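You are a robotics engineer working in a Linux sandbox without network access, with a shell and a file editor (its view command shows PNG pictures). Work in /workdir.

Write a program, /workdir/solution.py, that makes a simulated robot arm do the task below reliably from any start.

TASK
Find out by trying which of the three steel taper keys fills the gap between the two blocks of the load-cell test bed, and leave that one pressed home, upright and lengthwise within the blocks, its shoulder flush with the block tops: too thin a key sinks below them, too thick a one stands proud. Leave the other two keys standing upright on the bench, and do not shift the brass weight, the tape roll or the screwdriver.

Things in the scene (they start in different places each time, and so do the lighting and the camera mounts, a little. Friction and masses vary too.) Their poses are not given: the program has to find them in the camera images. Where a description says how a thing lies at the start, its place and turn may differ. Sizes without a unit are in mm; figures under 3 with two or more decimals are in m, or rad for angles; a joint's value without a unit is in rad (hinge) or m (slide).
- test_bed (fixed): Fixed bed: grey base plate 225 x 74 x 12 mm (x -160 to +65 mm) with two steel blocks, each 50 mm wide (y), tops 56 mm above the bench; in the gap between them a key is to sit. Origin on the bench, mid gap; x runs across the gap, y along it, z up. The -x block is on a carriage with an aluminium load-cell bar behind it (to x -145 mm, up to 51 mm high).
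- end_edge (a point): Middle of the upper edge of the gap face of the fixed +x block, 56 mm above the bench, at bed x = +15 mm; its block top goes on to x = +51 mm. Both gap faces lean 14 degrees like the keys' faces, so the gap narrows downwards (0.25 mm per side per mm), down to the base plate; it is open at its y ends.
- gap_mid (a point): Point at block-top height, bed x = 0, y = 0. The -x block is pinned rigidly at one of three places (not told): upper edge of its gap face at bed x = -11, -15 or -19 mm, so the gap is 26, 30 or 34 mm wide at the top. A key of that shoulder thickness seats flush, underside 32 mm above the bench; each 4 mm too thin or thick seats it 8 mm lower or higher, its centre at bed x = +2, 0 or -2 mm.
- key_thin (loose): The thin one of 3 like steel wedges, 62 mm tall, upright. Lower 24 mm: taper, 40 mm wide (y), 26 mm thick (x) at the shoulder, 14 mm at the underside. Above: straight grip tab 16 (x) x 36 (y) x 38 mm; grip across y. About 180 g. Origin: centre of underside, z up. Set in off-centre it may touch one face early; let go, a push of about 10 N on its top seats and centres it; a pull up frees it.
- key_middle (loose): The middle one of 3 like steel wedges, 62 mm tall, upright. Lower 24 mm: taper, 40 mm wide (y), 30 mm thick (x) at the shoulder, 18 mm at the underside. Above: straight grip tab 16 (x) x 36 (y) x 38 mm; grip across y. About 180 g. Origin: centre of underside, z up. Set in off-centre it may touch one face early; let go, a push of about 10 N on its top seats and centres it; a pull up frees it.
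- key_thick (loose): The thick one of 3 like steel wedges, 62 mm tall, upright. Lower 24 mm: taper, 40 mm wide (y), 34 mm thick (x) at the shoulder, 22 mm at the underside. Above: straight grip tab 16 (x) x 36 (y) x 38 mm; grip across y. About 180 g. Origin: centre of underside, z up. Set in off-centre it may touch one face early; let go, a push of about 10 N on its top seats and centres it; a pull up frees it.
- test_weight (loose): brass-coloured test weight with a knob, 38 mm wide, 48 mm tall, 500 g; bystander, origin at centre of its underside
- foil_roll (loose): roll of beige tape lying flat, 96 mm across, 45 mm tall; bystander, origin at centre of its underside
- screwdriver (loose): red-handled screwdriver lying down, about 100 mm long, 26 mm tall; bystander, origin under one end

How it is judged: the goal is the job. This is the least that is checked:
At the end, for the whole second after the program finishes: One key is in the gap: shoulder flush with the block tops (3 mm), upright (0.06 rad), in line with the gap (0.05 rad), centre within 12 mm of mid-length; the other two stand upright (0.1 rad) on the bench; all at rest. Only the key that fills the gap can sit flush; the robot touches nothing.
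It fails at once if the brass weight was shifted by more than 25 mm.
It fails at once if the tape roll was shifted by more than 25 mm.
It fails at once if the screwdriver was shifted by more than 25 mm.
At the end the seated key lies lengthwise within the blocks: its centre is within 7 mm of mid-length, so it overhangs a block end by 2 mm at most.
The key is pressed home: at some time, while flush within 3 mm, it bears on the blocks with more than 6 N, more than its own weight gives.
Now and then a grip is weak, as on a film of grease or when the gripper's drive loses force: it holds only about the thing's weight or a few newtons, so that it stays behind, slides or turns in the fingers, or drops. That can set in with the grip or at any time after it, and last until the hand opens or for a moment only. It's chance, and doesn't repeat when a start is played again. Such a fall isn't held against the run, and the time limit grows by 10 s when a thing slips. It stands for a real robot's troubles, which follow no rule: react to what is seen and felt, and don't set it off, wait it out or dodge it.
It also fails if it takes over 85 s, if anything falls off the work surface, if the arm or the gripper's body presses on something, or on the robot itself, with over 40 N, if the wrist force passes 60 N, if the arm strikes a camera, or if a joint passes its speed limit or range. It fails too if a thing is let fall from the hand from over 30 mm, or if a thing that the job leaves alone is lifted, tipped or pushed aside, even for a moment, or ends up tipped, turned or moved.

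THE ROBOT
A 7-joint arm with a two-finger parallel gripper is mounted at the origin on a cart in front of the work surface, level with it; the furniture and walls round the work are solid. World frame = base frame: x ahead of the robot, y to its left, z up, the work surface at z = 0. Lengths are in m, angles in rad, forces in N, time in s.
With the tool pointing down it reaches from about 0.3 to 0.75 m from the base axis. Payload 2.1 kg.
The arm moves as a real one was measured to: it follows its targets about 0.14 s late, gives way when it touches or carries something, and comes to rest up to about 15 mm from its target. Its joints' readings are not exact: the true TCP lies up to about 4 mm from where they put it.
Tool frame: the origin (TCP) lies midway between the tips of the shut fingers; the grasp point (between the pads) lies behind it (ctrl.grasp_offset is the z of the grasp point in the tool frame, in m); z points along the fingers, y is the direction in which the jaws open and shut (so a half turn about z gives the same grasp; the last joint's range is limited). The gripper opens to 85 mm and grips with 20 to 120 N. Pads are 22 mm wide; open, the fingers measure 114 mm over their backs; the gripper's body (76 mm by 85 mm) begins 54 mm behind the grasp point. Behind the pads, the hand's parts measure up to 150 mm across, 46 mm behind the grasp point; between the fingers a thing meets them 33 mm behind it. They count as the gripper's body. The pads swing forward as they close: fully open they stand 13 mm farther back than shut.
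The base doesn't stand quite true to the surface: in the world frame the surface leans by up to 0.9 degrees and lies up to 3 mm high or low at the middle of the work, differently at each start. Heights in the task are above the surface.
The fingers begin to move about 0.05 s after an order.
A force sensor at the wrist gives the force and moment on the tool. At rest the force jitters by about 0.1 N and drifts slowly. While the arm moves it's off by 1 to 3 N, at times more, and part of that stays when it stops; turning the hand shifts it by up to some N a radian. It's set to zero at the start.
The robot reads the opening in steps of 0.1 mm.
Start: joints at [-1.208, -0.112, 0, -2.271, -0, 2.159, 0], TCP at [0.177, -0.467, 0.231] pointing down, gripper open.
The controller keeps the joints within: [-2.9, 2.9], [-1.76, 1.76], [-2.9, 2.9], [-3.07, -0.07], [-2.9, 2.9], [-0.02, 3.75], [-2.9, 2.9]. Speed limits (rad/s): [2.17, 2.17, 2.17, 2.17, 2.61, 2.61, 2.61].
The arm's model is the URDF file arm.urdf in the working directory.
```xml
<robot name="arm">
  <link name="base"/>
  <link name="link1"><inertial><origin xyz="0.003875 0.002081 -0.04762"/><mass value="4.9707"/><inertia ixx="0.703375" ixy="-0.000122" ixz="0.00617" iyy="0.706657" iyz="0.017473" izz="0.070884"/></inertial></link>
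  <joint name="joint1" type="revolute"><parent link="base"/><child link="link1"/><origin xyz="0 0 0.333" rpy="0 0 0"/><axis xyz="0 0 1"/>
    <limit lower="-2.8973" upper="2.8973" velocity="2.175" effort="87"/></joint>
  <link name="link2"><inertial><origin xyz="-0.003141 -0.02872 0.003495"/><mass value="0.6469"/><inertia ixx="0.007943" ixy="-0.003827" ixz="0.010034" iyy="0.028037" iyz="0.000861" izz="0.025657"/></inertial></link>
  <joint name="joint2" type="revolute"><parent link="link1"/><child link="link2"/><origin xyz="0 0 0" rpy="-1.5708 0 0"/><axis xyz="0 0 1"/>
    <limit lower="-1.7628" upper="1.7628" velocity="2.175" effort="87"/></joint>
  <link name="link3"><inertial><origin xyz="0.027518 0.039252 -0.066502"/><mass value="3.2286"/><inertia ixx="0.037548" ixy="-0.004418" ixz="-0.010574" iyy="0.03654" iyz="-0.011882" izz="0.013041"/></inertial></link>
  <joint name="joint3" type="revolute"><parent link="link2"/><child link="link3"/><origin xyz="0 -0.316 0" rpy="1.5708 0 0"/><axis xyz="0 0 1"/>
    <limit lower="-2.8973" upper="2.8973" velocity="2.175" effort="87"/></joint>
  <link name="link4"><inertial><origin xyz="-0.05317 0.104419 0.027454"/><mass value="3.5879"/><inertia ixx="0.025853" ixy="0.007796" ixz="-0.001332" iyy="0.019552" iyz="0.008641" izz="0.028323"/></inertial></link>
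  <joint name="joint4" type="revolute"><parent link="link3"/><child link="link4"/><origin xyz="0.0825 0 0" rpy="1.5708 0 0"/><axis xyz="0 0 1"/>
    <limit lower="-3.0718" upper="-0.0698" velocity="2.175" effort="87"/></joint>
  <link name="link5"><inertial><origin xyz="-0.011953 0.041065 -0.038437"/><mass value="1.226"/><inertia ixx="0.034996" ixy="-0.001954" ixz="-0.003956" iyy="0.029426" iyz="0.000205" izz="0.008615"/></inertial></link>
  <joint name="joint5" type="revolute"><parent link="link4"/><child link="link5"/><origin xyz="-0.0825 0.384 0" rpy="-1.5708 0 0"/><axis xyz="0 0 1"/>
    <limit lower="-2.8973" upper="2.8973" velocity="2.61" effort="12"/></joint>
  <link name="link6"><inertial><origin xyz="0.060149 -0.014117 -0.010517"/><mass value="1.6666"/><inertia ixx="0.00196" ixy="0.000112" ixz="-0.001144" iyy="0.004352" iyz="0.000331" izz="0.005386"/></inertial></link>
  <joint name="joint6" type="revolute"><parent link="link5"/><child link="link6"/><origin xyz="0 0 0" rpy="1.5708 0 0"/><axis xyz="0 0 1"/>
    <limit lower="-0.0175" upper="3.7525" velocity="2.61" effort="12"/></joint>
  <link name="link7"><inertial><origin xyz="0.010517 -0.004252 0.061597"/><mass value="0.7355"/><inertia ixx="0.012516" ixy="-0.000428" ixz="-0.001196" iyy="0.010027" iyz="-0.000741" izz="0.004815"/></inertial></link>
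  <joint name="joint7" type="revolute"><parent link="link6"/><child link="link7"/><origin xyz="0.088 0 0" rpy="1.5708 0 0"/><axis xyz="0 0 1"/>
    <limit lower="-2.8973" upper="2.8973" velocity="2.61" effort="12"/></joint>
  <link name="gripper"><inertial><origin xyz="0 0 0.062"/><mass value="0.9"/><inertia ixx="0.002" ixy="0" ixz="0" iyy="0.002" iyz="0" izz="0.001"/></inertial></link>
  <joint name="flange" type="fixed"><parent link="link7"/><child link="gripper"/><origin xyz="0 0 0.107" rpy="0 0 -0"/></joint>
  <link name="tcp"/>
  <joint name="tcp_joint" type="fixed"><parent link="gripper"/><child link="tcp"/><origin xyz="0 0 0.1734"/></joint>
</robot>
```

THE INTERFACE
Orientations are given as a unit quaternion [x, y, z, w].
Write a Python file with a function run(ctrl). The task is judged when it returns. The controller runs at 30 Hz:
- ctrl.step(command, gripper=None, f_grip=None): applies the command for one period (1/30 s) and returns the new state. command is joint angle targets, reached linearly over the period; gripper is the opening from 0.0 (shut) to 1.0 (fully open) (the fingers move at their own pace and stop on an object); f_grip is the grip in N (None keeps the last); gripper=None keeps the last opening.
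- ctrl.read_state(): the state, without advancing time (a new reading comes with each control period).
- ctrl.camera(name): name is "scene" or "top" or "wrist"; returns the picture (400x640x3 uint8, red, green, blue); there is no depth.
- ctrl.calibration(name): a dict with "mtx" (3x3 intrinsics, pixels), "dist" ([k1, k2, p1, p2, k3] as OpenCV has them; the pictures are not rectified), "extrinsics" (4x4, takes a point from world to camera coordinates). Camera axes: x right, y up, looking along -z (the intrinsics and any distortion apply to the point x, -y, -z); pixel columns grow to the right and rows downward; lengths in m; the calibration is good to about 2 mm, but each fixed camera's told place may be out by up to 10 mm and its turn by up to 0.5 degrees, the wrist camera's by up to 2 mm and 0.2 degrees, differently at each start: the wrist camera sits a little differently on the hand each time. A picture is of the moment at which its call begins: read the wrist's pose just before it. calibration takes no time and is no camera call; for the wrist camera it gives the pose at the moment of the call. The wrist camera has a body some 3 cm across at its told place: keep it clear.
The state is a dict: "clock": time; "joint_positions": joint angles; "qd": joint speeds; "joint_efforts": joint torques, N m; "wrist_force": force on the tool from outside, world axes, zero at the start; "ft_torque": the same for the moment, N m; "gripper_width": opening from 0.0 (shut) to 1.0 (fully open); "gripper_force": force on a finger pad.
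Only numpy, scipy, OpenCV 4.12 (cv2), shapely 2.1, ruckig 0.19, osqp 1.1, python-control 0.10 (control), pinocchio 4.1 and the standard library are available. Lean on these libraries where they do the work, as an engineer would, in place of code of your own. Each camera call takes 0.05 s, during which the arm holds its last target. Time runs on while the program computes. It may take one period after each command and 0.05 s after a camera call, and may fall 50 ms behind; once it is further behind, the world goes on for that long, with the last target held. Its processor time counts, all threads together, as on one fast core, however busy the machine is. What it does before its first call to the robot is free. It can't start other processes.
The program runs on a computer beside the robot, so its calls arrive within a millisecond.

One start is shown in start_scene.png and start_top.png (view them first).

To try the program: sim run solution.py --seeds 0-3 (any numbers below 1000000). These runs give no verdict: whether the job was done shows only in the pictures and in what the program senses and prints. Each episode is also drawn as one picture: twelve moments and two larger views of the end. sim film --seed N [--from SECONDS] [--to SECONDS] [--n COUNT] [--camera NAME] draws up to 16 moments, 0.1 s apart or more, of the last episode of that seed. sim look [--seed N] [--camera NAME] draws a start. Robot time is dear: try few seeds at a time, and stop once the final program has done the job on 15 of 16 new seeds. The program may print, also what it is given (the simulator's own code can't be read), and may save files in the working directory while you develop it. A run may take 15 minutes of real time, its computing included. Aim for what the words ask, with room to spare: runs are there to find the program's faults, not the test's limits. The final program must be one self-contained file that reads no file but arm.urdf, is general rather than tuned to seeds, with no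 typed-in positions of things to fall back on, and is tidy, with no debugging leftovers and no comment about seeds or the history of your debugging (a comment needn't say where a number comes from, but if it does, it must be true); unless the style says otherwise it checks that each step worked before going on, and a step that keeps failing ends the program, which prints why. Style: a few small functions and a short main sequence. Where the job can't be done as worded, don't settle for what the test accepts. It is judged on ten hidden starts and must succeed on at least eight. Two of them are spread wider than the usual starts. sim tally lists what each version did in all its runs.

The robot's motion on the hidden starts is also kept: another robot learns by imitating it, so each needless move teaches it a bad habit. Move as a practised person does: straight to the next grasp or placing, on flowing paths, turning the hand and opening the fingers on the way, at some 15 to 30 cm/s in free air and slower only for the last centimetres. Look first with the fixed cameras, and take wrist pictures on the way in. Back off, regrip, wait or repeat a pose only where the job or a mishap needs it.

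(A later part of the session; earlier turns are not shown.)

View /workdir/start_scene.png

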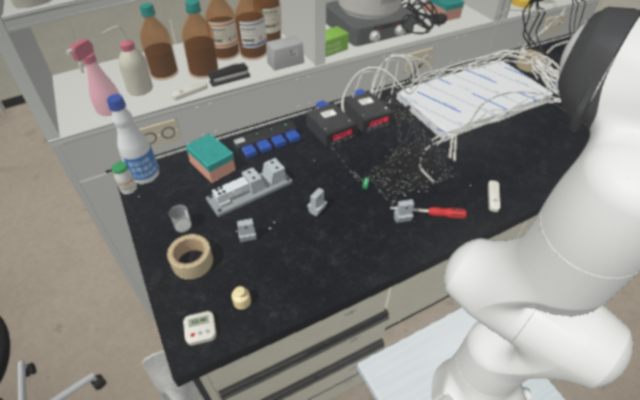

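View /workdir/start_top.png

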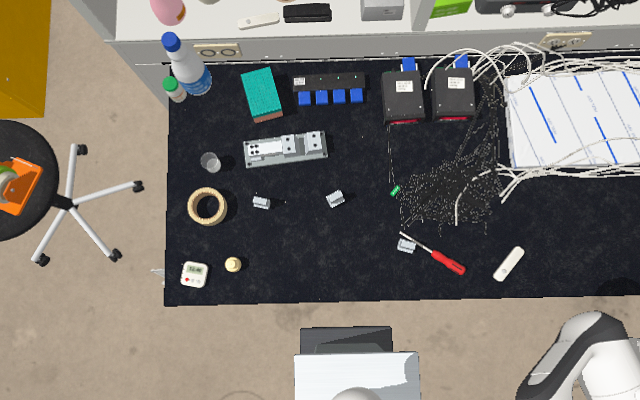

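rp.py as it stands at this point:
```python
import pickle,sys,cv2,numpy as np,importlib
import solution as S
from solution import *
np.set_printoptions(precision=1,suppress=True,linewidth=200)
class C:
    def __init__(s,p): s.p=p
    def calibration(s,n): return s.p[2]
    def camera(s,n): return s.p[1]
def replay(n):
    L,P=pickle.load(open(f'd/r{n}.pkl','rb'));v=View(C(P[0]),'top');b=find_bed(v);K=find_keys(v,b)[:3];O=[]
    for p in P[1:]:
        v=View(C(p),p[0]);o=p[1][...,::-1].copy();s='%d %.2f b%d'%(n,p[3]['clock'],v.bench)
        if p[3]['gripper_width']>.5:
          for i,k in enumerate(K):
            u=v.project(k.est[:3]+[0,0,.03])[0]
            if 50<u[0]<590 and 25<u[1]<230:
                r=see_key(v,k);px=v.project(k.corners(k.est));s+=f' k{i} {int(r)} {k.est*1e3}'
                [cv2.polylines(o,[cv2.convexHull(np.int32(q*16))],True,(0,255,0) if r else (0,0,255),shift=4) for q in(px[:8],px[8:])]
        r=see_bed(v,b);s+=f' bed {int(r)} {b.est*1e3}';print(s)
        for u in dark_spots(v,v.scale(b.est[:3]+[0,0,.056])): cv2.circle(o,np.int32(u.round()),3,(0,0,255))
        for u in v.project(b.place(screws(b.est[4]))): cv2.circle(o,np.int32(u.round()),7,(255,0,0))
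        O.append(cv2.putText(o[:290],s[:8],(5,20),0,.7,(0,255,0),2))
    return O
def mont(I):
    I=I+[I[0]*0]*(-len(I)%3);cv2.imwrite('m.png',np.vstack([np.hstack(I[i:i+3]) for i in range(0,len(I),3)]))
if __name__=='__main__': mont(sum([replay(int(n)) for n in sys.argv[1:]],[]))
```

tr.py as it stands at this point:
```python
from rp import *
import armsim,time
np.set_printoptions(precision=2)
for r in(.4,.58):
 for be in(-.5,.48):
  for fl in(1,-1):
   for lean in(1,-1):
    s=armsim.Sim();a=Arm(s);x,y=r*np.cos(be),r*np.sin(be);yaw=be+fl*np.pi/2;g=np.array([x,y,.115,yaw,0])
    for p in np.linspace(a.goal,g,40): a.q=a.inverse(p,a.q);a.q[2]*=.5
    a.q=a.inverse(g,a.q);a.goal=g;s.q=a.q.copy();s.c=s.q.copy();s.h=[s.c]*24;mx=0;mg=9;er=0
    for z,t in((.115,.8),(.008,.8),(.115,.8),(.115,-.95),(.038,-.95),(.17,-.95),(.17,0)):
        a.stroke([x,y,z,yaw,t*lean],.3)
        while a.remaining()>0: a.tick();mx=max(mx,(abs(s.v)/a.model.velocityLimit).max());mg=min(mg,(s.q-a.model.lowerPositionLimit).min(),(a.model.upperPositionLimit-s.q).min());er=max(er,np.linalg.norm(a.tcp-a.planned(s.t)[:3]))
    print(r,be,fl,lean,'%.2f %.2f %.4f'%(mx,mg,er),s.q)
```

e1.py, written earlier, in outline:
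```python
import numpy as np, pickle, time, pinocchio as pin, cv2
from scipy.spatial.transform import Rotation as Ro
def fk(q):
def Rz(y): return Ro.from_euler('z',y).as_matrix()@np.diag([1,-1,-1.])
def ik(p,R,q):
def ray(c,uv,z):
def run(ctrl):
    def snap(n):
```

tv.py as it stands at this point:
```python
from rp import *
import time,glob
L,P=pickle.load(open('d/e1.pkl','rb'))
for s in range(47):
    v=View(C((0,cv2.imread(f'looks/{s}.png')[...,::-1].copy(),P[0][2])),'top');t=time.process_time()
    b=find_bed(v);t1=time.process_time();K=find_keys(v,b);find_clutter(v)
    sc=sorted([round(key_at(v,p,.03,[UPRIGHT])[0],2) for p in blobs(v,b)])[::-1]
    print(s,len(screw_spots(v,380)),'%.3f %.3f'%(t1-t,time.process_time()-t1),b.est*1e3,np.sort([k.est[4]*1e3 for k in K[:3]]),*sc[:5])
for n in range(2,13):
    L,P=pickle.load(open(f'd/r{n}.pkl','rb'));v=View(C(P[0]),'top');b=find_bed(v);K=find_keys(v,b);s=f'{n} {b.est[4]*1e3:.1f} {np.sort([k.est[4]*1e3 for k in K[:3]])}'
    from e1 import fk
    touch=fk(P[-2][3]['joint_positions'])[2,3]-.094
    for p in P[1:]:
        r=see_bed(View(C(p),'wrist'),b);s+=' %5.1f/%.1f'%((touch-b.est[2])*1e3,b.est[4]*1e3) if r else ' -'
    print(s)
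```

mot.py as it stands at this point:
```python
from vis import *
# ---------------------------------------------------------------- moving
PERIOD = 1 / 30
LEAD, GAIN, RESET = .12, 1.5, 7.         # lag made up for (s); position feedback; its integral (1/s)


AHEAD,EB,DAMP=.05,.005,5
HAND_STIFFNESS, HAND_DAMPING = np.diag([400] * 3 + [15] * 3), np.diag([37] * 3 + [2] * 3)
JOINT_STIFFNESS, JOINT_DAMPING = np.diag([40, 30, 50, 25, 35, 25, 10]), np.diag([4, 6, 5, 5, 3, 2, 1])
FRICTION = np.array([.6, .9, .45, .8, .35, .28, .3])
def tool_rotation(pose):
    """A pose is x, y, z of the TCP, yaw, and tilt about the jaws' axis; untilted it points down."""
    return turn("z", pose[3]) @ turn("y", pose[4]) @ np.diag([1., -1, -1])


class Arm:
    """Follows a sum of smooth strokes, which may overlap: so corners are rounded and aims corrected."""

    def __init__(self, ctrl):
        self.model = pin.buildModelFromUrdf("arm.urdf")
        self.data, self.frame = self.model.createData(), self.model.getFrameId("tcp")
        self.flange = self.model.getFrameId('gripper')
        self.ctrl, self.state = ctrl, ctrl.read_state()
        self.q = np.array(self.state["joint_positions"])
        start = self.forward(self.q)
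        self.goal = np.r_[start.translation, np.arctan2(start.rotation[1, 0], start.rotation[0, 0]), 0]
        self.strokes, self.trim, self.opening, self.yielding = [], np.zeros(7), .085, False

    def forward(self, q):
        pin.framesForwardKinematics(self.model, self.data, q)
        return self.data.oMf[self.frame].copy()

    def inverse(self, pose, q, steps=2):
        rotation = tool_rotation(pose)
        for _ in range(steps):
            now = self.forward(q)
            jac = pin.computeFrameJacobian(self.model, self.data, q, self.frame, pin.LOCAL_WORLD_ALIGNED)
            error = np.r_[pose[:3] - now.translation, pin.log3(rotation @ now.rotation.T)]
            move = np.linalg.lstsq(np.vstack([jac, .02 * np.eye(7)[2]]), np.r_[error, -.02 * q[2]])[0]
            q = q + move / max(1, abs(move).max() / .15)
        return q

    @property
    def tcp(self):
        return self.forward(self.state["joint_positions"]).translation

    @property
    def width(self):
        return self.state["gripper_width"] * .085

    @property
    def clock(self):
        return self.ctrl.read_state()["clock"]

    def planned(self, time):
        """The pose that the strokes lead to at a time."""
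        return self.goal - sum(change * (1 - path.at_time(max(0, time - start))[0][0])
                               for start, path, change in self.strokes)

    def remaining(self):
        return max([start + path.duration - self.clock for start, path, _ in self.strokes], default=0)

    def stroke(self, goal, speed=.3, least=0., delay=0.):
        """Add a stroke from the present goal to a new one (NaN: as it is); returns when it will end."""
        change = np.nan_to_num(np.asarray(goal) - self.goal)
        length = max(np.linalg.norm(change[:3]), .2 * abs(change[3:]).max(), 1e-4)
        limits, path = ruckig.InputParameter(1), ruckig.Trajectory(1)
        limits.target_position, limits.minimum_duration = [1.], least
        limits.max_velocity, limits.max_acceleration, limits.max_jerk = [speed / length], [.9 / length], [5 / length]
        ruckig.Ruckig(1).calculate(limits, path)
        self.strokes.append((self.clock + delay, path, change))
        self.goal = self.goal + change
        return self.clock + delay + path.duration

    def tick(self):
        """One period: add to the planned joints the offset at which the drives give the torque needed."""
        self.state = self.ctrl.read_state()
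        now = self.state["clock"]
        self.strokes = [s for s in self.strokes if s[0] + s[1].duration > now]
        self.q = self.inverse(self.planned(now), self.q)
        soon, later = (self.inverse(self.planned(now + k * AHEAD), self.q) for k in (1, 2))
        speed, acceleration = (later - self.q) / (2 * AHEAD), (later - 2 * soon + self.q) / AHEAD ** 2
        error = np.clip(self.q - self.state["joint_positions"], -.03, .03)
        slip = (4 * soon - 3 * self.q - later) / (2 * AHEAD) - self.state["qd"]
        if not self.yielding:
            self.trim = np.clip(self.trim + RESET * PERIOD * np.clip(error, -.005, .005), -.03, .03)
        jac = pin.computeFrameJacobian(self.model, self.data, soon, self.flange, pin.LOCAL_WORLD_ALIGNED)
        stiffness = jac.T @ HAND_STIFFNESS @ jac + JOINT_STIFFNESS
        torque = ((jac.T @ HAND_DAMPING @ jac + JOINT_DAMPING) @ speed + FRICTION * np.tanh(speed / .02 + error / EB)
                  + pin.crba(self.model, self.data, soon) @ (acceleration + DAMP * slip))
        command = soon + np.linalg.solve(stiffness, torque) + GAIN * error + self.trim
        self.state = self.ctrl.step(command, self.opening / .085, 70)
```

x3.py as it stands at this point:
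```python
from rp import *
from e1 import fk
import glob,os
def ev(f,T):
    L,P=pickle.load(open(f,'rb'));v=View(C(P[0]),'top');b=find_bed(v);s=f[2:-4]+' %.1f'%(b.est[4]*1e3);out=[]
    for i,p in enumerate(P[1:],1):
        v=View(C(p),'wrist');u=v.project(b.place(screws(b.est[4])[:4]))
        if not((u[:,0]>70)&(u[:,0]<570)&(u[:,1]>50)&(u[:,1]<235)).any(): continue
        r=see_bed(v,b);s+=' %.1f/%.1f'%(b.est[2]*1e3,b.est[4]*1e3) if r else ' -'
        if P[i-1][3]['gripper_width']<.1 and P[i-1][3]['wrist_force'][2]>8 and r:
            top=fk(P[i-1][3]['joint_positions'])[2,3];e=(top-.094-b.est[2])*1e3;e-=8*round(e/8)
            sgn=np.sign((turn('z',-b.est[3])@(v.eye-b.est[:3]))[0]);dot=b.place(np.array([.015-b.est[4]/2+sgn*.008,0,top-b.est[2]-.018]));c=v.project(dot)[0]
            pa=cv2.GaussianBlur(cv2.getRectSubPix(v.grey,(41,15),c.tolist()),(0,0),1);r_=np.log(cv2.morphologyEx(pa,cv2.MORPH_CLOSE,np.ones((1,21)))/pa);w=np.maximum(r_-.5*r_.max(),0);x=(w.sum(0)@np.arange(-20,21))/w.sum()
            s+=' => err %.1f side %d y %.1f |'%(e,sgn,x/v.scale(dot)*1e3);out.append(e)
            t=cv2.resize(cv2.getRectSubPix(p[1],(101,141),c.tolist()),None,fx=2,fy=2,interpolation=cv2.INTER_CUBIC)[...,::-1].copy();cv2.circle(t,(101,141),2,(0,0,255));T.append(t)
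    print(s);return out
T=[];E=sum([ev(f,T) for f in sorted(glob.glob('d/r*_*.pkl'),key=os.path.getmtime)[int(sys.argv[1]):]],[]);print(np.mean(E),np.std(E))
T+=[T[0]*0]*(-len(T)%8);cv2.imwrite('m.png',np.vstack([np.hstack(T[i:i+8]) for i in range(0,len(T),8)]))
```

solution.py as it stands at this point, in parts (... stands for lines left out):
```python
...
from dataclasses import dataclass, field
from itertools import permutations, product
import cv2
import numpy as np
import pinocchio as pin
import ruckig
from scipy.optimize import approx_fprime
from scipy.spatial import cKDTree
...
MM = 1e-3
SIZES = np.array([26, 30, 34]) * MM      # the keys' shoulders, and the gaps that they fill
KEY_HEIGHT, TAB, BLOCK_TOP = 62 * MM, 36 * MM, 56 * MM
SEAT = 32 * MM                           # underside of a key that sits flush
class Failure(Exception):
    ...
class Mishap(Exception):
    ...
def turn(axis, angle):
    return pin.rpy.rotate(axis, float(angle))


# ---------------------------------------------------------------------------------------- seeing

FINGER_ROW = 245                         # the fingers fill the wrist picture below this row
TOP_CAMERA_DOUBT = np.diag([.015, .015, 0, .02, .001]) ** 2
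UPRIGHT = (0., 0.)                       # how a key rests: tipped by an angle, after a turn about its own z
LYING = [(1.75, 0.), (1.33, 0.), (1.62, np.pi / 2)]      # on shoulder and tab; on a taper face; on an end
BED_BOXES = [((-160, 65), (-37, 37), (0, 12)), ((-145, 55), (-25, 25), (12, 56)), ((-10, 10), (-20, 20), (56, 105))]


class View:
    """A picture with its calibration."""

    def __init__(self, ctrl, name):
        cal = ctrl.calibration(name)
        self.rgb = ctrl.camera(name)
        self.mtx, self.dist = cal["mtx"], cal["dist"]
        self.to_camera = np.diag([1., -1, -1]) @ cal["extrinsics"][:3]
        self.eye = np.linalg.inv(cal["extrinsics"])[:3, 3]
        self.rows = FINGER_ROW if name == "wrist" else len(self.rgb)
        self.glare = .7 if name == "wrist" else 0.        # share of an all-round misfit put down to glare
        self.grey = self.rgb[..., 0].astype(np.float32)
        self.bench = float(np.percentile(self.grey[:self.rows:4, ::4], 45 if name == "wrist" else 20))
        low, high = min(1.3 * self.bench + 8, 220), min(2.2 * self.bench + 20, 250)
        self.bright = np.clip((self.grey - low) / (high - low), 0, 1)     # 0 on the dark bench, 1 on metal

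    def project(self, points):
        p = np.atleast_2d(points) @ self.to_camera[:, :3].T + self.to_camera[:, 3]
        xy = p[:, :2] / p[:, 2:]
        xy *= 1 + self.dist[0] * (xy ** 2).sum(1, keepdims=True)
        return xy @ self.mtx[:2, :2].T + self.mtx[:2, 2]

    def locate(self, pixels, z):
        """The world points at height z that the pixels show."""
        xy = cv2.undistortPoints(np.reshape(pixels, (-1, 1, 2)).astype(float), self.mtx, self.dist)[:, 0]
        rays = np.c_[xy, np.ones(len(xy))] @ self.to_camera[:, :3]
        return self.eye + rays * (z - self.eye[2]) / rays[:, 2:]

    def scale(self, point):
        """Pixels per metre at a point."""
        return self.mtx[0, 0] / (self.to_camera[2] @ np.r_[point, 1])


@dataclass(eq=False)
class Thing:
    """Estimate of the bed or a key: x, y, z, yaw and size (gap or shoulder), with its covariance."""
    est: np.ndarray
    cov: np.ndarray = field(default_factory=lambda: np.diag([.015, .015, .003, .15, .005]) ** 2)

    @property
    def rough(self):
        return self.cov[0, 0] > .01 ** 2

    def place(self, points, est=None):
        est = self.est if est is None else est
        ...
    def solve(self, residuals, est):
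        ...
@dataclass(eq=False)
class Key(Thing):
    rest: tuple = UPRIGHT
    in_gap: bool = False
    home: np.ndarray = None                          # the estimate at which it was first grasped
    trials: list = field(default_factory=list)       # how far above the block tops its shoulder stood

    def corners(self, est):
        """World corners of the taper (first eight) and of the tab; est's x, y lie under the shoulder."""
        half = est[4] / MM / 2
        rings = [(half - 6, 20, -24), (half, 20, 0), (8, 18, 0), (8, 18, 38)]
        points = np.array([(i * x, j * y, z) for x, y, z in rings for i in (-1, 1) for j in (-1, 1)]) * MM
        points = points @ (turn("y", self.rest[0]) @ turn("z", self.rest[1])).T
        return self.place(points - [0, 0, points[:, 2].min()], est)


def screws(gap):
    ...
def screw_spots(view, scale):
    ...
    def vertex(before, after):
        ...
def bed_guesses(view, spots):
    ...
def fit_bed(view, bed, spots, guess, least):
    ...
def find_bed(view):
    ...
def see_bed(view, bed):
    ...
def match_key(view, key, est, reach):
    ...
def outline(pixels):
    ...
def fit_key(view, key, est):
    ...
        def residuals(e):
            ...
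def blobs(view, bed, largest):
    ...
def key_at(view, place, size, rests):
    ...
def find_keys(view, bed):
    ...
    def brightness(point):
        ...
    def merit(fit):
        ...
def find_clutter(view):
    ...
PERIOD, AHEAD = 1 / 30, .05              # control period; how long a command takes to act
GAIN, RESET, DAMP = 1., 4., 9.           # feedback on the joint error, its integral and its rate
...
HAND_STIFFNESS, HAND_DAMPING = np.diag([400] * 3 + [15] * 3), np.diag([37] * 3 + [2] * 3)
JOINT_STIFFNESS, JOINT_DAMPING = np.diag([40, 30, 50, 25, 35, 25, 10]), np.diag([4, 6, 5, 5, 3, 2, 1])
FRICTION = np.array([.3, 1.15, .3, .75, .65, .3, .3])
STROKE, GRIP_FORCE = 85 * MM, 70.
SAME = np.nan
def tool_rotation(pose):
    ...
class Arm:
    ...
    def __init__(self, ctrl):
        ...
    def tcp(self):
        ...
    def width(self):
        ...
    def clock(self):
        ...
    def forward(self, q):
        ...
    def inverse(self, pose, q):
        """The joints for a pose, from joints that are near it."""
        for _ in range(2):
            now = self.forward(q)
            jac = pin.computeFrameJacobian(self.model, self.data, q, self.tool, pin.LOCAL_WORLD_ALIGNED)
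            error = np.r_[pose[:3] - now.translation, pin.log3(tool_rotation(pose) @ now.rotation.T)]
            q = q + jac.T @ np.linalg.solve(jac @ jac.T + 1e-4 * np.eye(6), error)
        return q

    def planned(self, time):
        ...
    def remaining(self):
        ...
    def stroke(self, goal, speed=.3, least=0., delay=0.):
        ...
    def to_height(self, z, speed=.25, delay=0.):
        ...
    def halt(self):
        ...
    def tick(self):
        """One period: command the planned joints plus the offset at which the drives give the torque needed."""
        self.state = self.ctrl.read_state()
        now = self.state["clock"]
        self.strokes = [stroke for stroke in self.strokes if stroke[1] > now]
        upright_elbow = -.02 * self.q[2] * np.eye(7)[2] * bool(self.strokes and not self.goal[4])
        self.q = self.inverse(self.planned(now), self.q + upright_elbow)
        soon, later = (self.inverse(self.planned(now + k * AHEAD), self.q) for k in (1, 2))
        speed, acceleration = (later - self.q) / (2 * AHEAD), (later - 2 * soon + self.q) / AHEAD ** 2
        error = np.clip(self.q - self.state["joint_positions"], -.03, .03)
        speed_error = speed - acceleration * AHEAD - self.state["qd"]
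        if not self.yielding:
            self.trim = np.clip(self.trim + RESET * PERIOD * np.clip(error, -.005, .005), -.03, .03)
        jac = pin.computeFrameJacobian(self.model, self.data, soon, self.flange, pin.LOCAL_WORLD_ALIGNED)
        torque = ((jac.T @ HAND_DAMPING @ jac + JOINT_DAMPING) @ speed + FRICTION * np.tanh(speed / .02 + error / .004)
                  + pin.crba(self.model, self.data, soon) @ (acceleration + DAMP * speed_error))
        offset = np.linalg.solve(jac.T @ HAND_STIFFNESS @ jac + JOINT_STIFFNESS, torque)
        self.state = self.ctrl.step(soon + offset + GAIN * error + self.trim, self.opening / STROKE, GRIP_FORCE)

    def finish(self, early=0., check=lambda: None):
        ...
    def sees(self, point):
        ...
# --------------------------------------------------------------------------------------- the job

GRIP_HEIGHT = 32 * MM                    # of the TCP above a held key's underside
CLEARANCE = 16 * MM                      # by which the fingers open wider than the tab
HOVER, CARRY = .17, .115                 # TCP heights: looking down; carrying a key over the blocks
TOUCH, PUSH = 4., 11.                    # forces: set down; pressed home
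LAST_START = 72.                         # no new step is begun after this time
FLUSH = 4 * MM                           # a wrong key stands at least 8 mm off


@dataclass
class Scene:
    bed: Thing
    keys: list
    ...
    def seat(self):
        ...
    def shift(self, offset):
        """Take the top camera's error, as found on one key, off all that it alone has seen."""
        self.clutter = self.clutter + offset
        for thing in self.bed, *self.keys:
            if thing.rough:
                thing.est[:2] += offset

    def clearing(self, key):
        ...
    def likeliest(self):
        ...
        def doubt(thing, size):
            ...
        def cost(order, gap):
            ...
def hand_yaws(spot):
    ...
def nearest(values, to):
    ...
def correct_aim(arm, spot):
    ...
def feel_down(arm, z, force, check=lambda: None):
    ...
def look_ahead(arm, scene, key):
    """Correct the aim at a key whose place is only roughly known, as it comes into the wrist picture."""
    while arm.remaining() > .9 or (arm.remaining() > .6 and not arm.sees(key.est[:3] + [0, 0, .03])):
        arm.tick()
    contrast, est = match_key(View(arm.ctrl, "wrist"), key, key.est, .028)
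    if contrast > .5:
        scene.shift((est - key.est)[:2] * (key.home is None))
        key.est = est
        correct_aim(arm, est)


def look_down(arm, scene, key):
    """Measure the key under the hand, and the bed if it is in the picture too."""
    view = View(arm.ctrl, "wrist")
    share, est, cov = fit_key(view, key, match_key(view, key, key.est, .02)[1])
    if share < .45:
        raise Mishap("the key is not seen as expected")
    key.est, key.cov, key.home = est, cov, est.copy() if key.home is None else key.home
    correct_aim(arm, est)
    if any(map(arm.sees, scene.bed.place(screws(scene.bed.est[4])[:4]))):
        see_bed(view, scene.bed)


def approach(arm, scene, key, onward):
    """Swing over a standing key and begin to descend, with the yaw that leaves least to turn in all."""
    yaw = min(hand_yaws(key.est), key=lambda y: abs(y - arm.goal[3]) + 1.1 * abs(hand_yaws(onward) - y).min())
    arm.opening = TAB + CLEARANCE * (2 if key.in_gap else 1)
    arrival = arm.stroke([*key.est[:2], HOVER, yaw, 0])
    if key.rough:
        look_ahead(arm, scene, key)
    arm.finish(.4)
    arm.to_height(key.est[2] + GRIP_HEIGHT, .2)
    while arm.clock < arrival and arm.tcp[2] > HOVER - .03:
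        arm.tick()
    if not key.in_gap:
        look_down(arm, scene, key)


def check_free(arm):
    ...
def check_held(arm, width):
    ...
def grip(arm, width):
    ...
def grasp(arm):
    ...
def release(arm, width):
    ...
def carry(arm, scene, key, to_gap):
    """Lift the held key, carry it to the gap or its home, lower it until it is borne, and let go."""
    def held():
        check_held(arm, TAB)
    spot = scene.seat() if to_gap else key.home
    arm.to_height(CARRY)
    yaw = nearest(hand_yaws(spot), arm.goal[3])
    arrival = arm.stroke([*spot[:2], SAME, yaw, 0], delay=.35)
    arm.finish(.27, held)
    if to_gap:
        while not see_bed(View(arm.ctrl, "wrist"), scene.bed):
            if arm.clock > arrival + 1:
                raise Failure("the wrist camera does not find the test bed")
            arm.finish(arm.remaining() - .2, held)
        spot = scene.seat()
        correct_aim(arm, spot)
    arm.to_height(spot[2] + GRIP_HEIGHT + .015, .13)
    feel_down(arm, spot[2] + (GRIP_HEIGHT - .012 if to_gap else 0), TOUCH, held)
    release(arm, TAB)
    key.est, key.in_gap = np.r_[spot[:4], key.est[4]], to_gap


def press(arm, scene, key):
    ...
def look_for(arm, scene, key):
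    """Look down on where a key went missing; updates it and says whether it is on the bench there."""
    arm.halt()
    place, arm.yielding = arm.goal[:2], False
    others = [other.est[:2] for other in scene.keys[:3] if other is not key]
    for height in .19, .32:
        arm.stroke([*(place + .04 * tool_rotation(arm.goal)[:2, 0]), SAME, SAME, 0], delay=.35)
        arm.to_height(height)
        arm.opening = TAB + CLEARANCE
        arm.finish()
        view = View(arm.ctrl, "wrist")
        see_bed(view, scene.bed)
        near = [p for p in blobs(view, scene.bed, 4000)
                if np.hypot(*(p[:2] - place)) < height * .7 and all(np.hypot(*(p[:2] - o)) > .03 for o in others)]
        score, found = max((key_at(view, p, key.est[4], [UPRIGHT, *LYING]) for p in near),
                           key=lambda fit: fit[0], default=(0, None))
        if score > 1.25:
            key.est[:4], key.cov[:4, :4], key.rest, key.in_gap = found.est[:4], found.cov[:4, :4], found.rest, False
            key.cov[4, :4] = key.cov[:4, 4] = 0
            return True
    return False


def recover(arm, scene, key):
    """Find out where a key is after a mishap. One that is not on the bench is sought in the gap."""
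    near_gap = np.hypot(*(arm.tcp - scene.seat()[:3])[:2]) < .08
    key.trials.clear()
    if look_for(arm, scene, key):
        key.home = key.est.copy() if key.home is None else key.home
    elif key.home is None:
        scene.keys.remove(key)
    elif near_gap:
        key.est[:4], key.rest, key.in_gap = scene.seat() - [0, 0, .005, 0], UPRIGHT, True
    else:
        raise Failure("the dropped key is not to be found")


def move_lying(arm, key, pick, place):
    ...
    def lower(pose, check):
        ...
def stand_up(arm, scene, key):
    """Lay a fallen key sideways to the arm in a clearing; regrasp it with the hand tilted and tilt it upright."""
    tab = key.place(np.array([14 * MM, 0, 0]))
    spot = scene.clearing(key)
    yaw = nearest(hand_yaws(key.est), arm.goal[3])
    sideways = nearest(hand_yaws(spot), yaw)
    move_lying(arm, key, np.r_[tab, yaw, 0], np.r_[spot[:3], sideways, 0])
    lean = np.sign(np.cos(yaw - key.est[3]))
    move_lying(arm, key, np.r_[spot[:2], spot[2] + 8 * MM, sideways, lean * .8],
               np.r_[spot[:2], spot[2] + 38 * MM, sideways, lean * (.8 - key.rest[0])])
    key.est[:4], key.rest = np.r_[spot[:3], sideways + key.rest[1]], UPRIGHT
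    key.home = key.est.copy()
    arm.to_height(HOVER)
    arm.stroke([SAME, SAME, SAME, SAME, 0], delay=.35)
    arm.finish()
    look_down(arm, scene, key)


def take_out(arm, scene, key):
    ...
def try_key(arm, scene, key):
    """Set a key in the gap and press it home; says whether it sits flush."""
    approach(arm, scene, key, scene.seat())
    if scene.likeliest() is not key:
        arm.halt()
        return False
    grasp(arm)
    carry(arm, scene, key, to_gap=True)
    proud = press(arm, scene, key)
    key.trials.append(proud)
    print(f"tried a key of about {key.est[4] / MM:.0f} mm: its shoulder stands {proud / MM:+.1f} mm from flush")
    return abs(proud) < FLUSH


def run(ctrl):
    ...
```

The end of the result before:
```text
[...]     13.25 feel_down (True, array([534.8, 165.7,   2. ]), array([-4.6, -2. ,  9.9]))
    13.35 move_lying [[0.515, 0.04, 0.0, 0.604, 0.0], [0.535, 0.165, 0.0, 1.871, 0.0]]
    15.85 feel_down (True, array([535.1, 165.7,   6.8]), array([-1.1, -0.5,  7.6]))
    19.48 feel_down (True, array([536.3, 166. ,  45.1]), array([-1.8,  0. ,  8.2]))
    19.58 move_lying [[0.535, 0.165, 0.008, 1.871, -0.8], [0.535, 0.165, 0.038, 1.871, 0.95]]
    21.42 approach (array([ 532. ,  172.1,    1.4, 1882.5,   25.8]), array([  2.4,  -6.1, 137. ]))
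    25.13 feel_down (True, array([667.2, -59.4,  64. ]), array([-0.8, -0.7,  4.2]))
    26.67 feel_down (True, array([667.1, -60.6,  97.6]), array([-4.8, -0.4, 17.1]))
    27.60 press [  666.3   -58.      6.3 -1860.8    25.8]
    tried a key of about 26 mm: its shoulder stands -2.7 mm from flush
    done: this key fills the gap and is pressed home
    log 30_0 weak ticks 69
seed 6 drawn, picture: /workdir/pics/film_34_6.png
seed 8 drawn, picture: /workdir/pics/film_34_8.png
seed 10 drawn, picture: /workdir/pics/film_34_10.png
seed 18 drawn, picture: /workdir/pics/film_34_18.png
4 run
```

```bash
cd /workdir; python - <<'E'
import pickle,numpy as np,cv2
np.set_printoptions(precision=2,suppress=True,linewidth=200)
L,P=pickle.load(open('d/r29_95.pkl','rb'));lim=np.array([2.17]*4+[2.61]*3)
for c,s,p,g in L:
    if (abs(s['qd'])/lim).max()>.75: print('%.2f'%s['clock'],s['qd'],s['joint_positions'],p)
I=[]
for n,a,b in(('31_1',5,26),('32_94',6,33),('29_95',7,23),('30_0',7,8)):
    L,P=pickle.load(open(f'd/r{n}.pkl','rb'));I+=[cv2.putText(p[1][:300,:,::-1].copy(),n+' %.2f'%p[3]['clock'],(5,20),0,.7,(0,255,0),2) for p in P if a<p[3]['clock']<b]
from rp import mont;mont(I)
E
python x3.py 12 >x3.txt; cat x3.txt; cp m.png m2.png; python - <<'E'
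import pickle,cv2,os
os.chdir('/workdir')
I=[]
for n,a,b in(('31_1',5,26),('32_94',6,33),('29_95',7,23),('30_0',7,8)):
    L,P=pickle.load(open(f'd/r{n}.pkl','rb'));I+=[cv2.putText(p[1][:300,:,::-1].copy(),n+' %.2f'%p[3]['clock'],(5,20),0,.7,(0,255,0),2) for p in P if a<p[3]['clock']<b]
from rp import mont;mont(I)
E
```

View /workdir/m.png

```text
3.41 [-0.54  1.25  0.15 -0.12 -2.17  0.75  1.39] [-0.48 -0.05  1.14 -2.66  0.09  2.64  1.53] [ 0.34  0.25  0.07 -0.95  0.  ]
3.44 [-0.4   1.35 -0.07 -0.04 -2.52  0.64  1.7 ] [-0.49 -0.01  1.14 -2.66  0.01  2.66  1.58] [ 0.34  0.25  0.07 -0.95  0.  ]
3.48 [-0.13  1.38 -0.38  0.04 -2.62  0.53  1.89] [-0.5   0.04  1.13 -2.66 -0.08  2.68  1.65] [ 0.34  0.25  0.06 -0.95  0.  ]
3.51 [ 0.16  1.3  -0.67  0.11 -2.59  0.41  1.89] [-0.5   0.08  1.11 -2.66 -0.16  2.7   1.71] [ 0.34  0.25  0.05 -0.95  0.  ]
3.54 [ 0.46  1.13 -0.92  0.17 -2.24  0.3   1.65] [-0.49  0.12  1.09 -2.65 -0.25  2.71  1.77] [ 0.34  0.25  0.05 -0.95  0.  ]
r25_44 25.5 1.3/25.8 1.0/25.8 1.3/25.9 1.4/25.8 0.5/25.9 0.9/25.9 1.0/25.9 => err -0.3 side -1 y 1.4 |
r26_42 34.0 -0.7/34.7 -0.8/34.5 -1.8/34.7 -1.3/34.7 -1.5/34.7 => err 2.0 side -1 y 2.6 |
r27_43 33.8 -0.3/33.8 -0.6/33.9 -0.4/34.2 => err -1.2 side 1 y -3.3 |
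r28_41 30.2 2.5/29.9 3.1/29.8 - 1.8/30.3 => err -2.1 side -1 y -12.7 | 0.2/30.4 0.9/30.2 1.7/30.2 1.1/30.4 => err 1.2 side 1 y -0.4 |
r29_95 33.7 -1.7/33.8 -1.6/34.1 -0.9/33.9 -0.8/33.9 -1.3/33.8 => err 1.7 side 1 y -1.6 |
r30_0 25.4 4.0/25.9 3.8/25.9 4.1/25.9 4.5/25.8 6.3/25.8 => err -2.7 side 1 y 0.6 |
r31_1 34.0 0.5/33.8 -0.1/33.9 -0.4/34.0 -0.6/34.0 0.0/34.0 1.2/33.9 => err -2.1 side -1 y 2.5 |
r32_94 34.1 0.9/34.3 0.9/34.3 2.7/34.0 2.4/34.0 1.5/34.4 => err -0.6 side 1 y 0.5 |
-0.45723603848669864 1.6444414924287842
```

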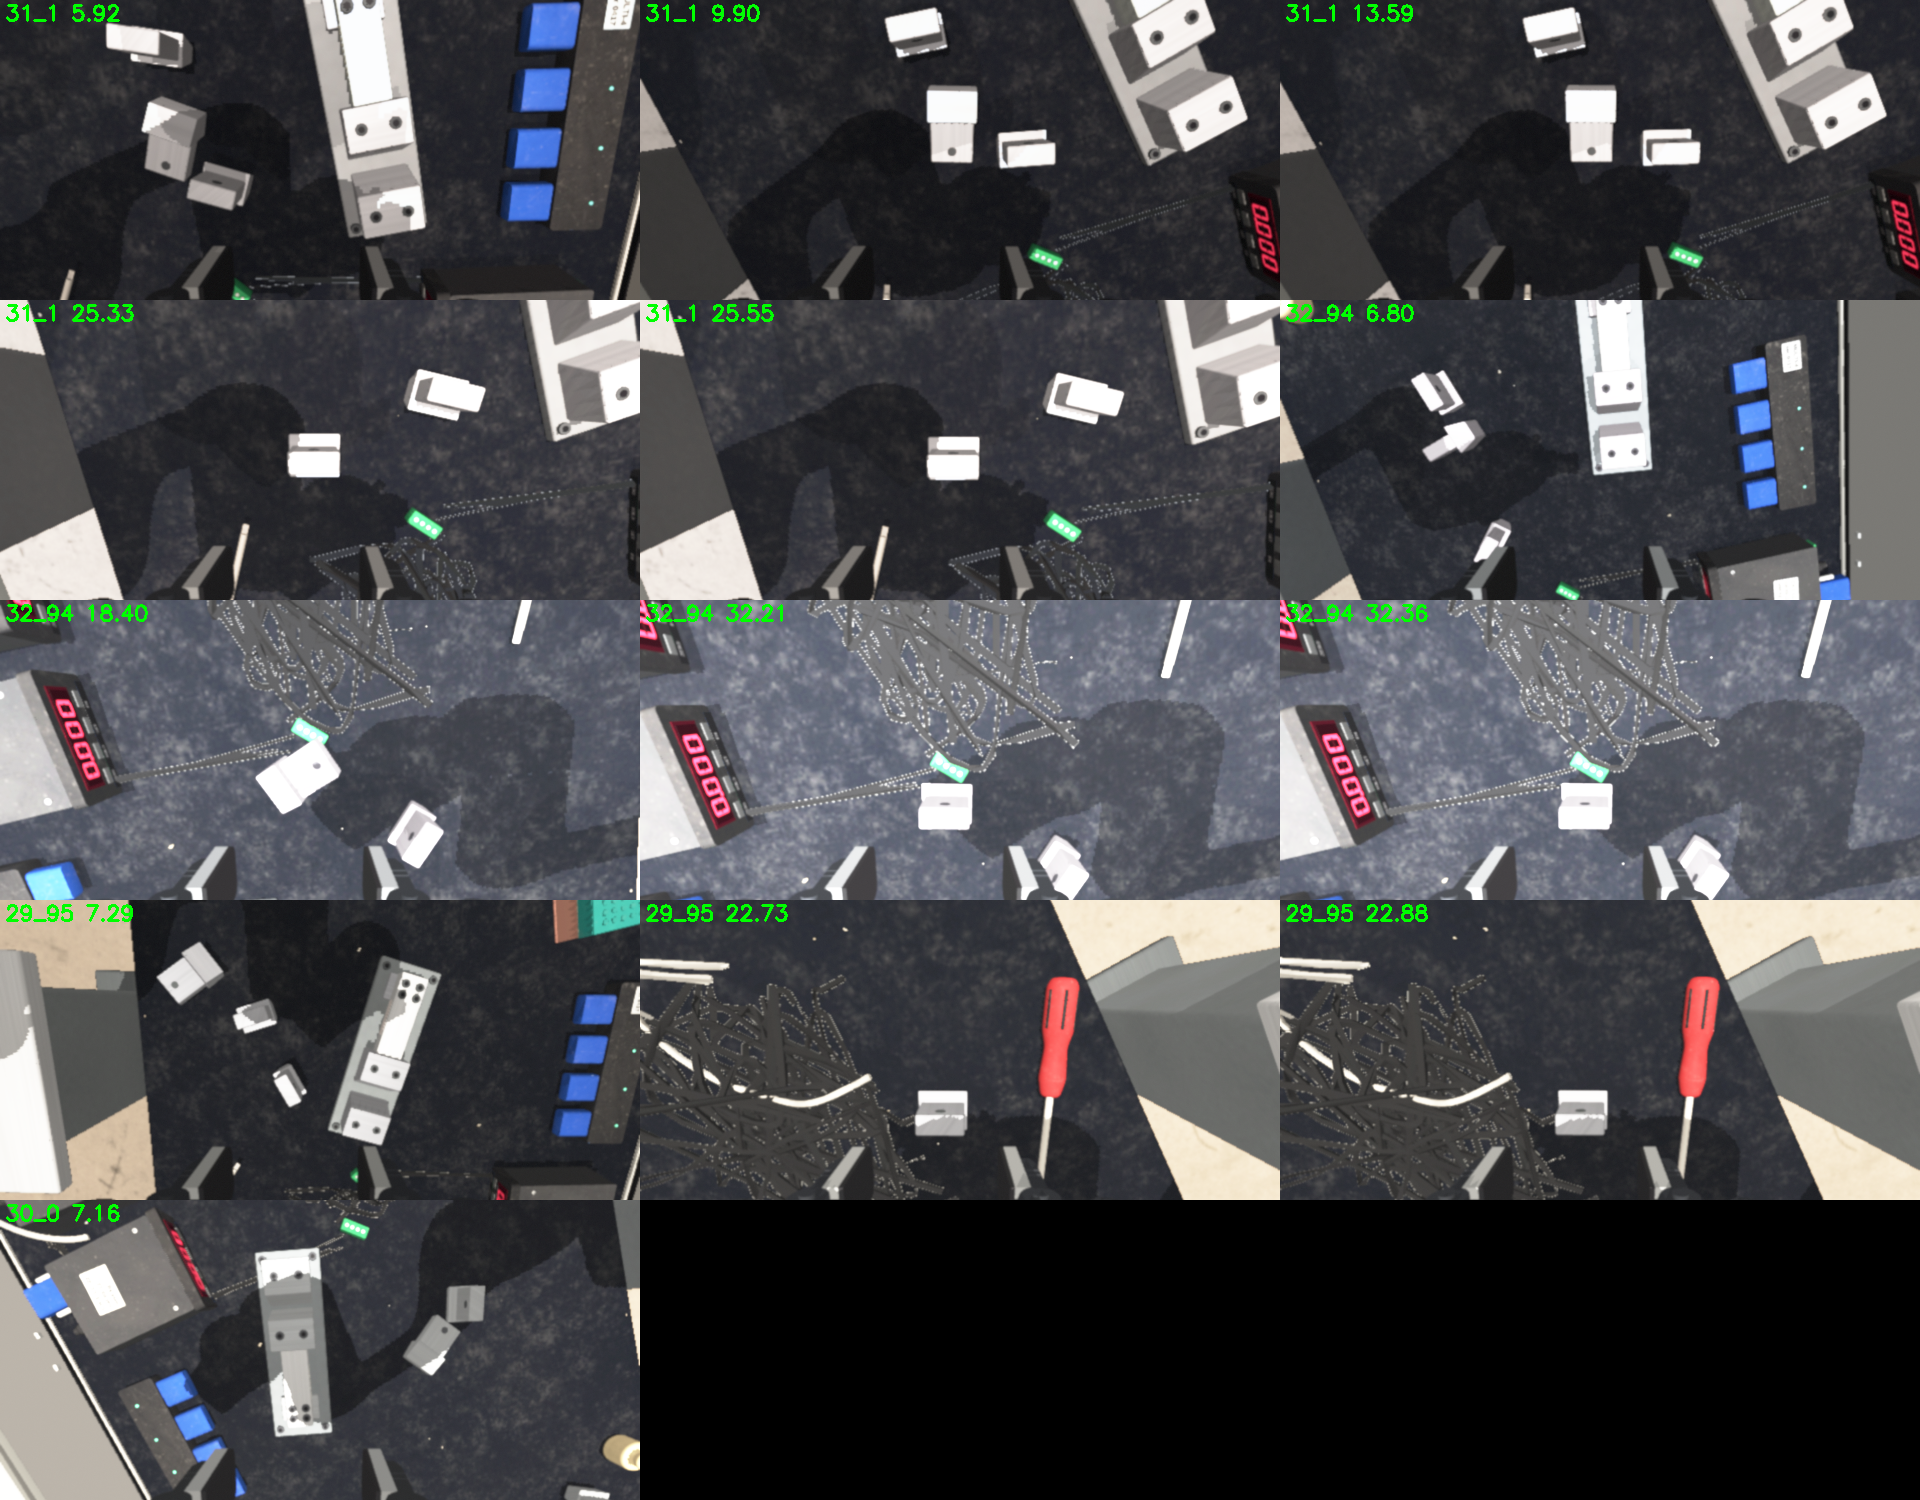

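```bash
cd /workdir; python - <<'E'
s=open('solution.py').read()
def rep(a,b):
    global s
    assert s.count(a)==1,a
    s=s.replace(a,b)
rep("""        upright_elbow = -.02 * self.q[2] * np.eye(7)[2] * bool(self.strokes and not self.goal[4])
        self.q = self.inverse(self.planned(now), self.q + upright_elbow)
""","        self.q = self.inverse(self.planned(now), self.q)\n")
rep("from joints that are near it.","from joints that are near it. Joint 3 is left alone: the elbow stays up.")
rep("            error = np.r_[pose[:3]","            jac[:, 2] = 0\n            error = np.r_[pose[:3]")
rep("field(default_factory=lambda: np.diag([.015, .015, .003, .15, .005]) ** 2)","field(default_factory=FIRST_DOUBT.copy)")
rep("TOP_CAMERA_DOUBT = ","FIRST_DOUBT = np.diag([.015, .015, .003, .15, .005]) ** 2\nTOP_CAMERA_DOUBT = ")
rep('''    def corners(self''','''    def moved(self, spot, rest=UPRIGHT, in_gap=False):
        """Take it that the key is now roughly at a spot (x, y, z, yaw); what is known of its size stays."""
        self.est, self.rest, self.in_gap = np.r_[spot[:4], self.est[4]], rest, in_gap
        self.cov = np.diag([*np.diag(FIRST_DOUBT)[:4], self.cov[4, 4]])

    def corners(self''')
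rep("key.est, key.in_gap = np.r_[spot[:4], key.est[4]], to_gap","key.moved(spot, in_gap=to_gap)")
rep("""            key.est[:4], key.cov[:4, :4], key.rest, key.in_gap = found.est[:4], found.cov[:4, :4], found.rest, False
            key.cov[4, :4] = key.cov[:4, 4] = 0
""","            key.moved(found.est, found.rest)\n")
rep("key.est[:4], key.rest, key.in_gap = scene.seat() - [0, 0, .005, 0], UPRIGHT, True","key.moved(scene.seat() - [0, 0, .005, 0], in_gap=True)")
rep("""    key.est[:4], key.rest = np.r_[spot[:3], sideways + key.rest[1]], UPRIGHT
    key.home = key.est.copy()
""","""    key.moved(np.r_[spot[:3], sideways + key.rest[1]])
    key.home = key.est.copy()
""")
rep("    if key.rough:\n        look_ahead","    if key.home is None:\n        look_ahead")
rep("scene.shift((est - key.est)[:2] * (key.home is None))","scene.shift((est - key.est)[:2])")
rep("""            if thing.rough:
""","""            if thing is self.bed and thing.rough or getattr(thing, "home", 0) is None:
""") if 0 else None
rep('''        for thing in self.bed, *self.keys:
            if thing.rough:
                thing.est[:2] += offset
''','''        if not any(key.home is not None for key in self.keys):
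            self.clutter += offset
            for thing in self.bed, *self.keys:
                thing.est[:2] += offset
''')
rep("        self.clutter = self.clutter + offset\n","")
rep("as found on one key, off all that it alone has seen.","as found on the first key, off all that it has seen.")
rep('''    @property
    def rough(self):
        return self.cov[0, 0] > .01 ** 2

''','')
rep("match_key(view, key, key.est, .02)[1]","match_key(view, key, key.est, .025)[1]")
rep("FLUSH = 4 * MM                           # a wrong key stands at least 8 mm off","FLUSH = 5 * MM                           # a wrong key stands 8 mm off or more; the reading is good to about 3")
rep("return abs(proud) < FLUSH","return abs(proud) < FLUSH and scene.likeliest() is key")
open('solution.py','w').write(s)
E
OMP_NUM_THREADS=1 python tr.py
cat > x4.py <<'E'
from rp import *
from e1 import fk
import glob,os
for f in sorted(glob.glob('d/r*_*.pkl'),key=os.path.getmtime)[int(sys.argv[1]):]:
    L,P=pickle.load(open(f,'rb'));v=View(C(P[0]),'top');b=find_bed(v)
    for p in P[1:]:
        v=View(C(p),'wrist');u=v.project(b.place(screws(b.est[4])[:4]))
        if((u[:,0]>70)&(u[:,0]<570)&(u[:,1]>50)&(u[:,1]<235)).any(): see_bed(v,b)
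    i=max(i for i in range(1,len(L)) if L[i-1][1]['gripper_force']>20 and L[i][3]>0 and L[i-1][3]==0 and L[i-1][1]['gripper_width']>.3)
    y=turn('z',b.est[3])[:,1];g=lambda x:(x[:3]-b.est[:3])@y*1e3
    print(f,'plan %.1f tcp-8 %.1f tcp %.1f'%(g(L[i][2]),g(fk(L[i-9][1]['joint_positions'])[:3,3]),g(fk(L[i-1][1]['joint_positions'])[:3,3])))
E
python x4.py 0
```

```text
0.4 -0.5 1 1 0.86 0.12 0.0027 [-0.5  -0.32 -0.   -2.66 -0.    2.34 -1.57]
0.4 -0.5 1 -1 0.86 0.14 0.0027 [-0.5  -0.32  0.   -2.66  0.    2.34 -1.57]
0.4 -0.5 -1 1 0.86 0.12 0.0027 [-0.5  -0.32  0.   -2.66  0.    2.34  1.57]
0.4 -0.5 -1 -1 0.86 0.14 0.0027 [-0.5  -0.32 -0.   -2.66 -0.    2.34  1.57]
0.4 0.48 1 1 0.86 0.12 0.0027 [ 0.48 -0.32 -0.   -2.66 -0.    2.34 -1.57]
0.4 0.48 1 -1 0.86 0.14 0.0027 [ 0.48 -0.32  0.   -2.66  0.    2.34 -1.57]
0.4 0.48 -1 1 0.86 0.12 0.0027 [ 0.48 -0.32  0.   -2.66  0.    2.34  1.57]
0.4 0.48 -1 -1 0.86 0.14 0.0027 [ 0.48 -0.32 -0.   -2.66 -0.    2.34  1.57]
0.58 -0.5 1 1 0.69 0.38 0.0027 [-0.5   0.19 -0.   -2.06 -0.    2.25 -1.57]
0.58 -0.5 1 -1 0.69 0.41 0.0027 [-0.5   0.19  0.   -2.06  0.    2.25 -1.57]
0.58 -0.5 -1 1 0.69 0.38 0.0027 [-0.5   0.19  0.   -2.06  0.    2.25  1.57]
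0.58 -0.5 -1 -1 0.69 0.41 0.0026 [-0.5   0.19 -0.   -2.06 -0.    2.25  1.57]
0.58 0.48 1 1 0.69 0.38 0.0026 [ 0.48  0.19 -0.   -2.06 -0.    2.25 -1.57]
0.58 0.48 1 -1 0.69 0.41 0.0027 [ 0.48  0.19  0.   -2.06  0.    2.25 -1.57]
0.58 0.48 -1 1 0.69 0.38 0.0027 [ 0.48  0.19  0.   -2.06  0.    2.25  1.57]
0.58 0.48 -1 -1 0.69 0.41 0.0027 [ 0.48  0.19 -0.   -2.06 -0.    2.25  1.57]
d/r13_49.pkl plan 0.2 tcp-8 1.5 tcp 1.5
d/r14_48.pkl plan 0.6 tcp-8 0.9 tcp 1.5
d/r15_50.pkl plan 1.6 tcp-8 1.9 tcp 2.3
d/r16_51.pkl plan 0.8 tcp-8 1.9 tcp 1.9
d/r17_85.pkl plan 0.2 tcp-8 1.1 tcp 0.7
d/r18_94.pkl plan 0.4 tcp-8 1.5 tcp 1.8
d/r19_7.pkl plan 0.1 tcp-8 -0.1 tcp 0.7
d/r20_20.pkl plan 1.1 tcp-8 0.9 tcp 1.4
d/r21_96.pkl plan 0.4 tcp-8 1.8 tcp 2.0
d/r22_93.pkl plan 0.7 tcp-8 1.4 tcp 1.7
d/r23_94.pkl plan 0.5 tcp-8 1.1 tcp 1.5
d/r24_88.pkl plan 0.8 tcp-8 1.3 tcp 1.7
d/r25_44.pkl plan 0.1 tcp-8 0.6 tcp 0.9
d/r26_42.pkl plan 0.3 tcp-8 1.1 tcp 1.2
d/r27_43.pkl plan 1.4 tcp-8 2.0 tcp 2.6
d/r28_41.pkl plan -97.9 tcp-8 -97.8 tcp -96.6
d/r29_95.pkl plan 0.2 tcp-8 0.7 tcp 1.4
d/r30_0.pkl plan 0.9 tcp-8 1.3 tcp 1.2
d/r31_1.pkl plan 0.4 tcp-8 1.5 tcp 1.5
d/r32_94.pkl plan 0.2 tcp-8 0.4 tcp 0.8
```

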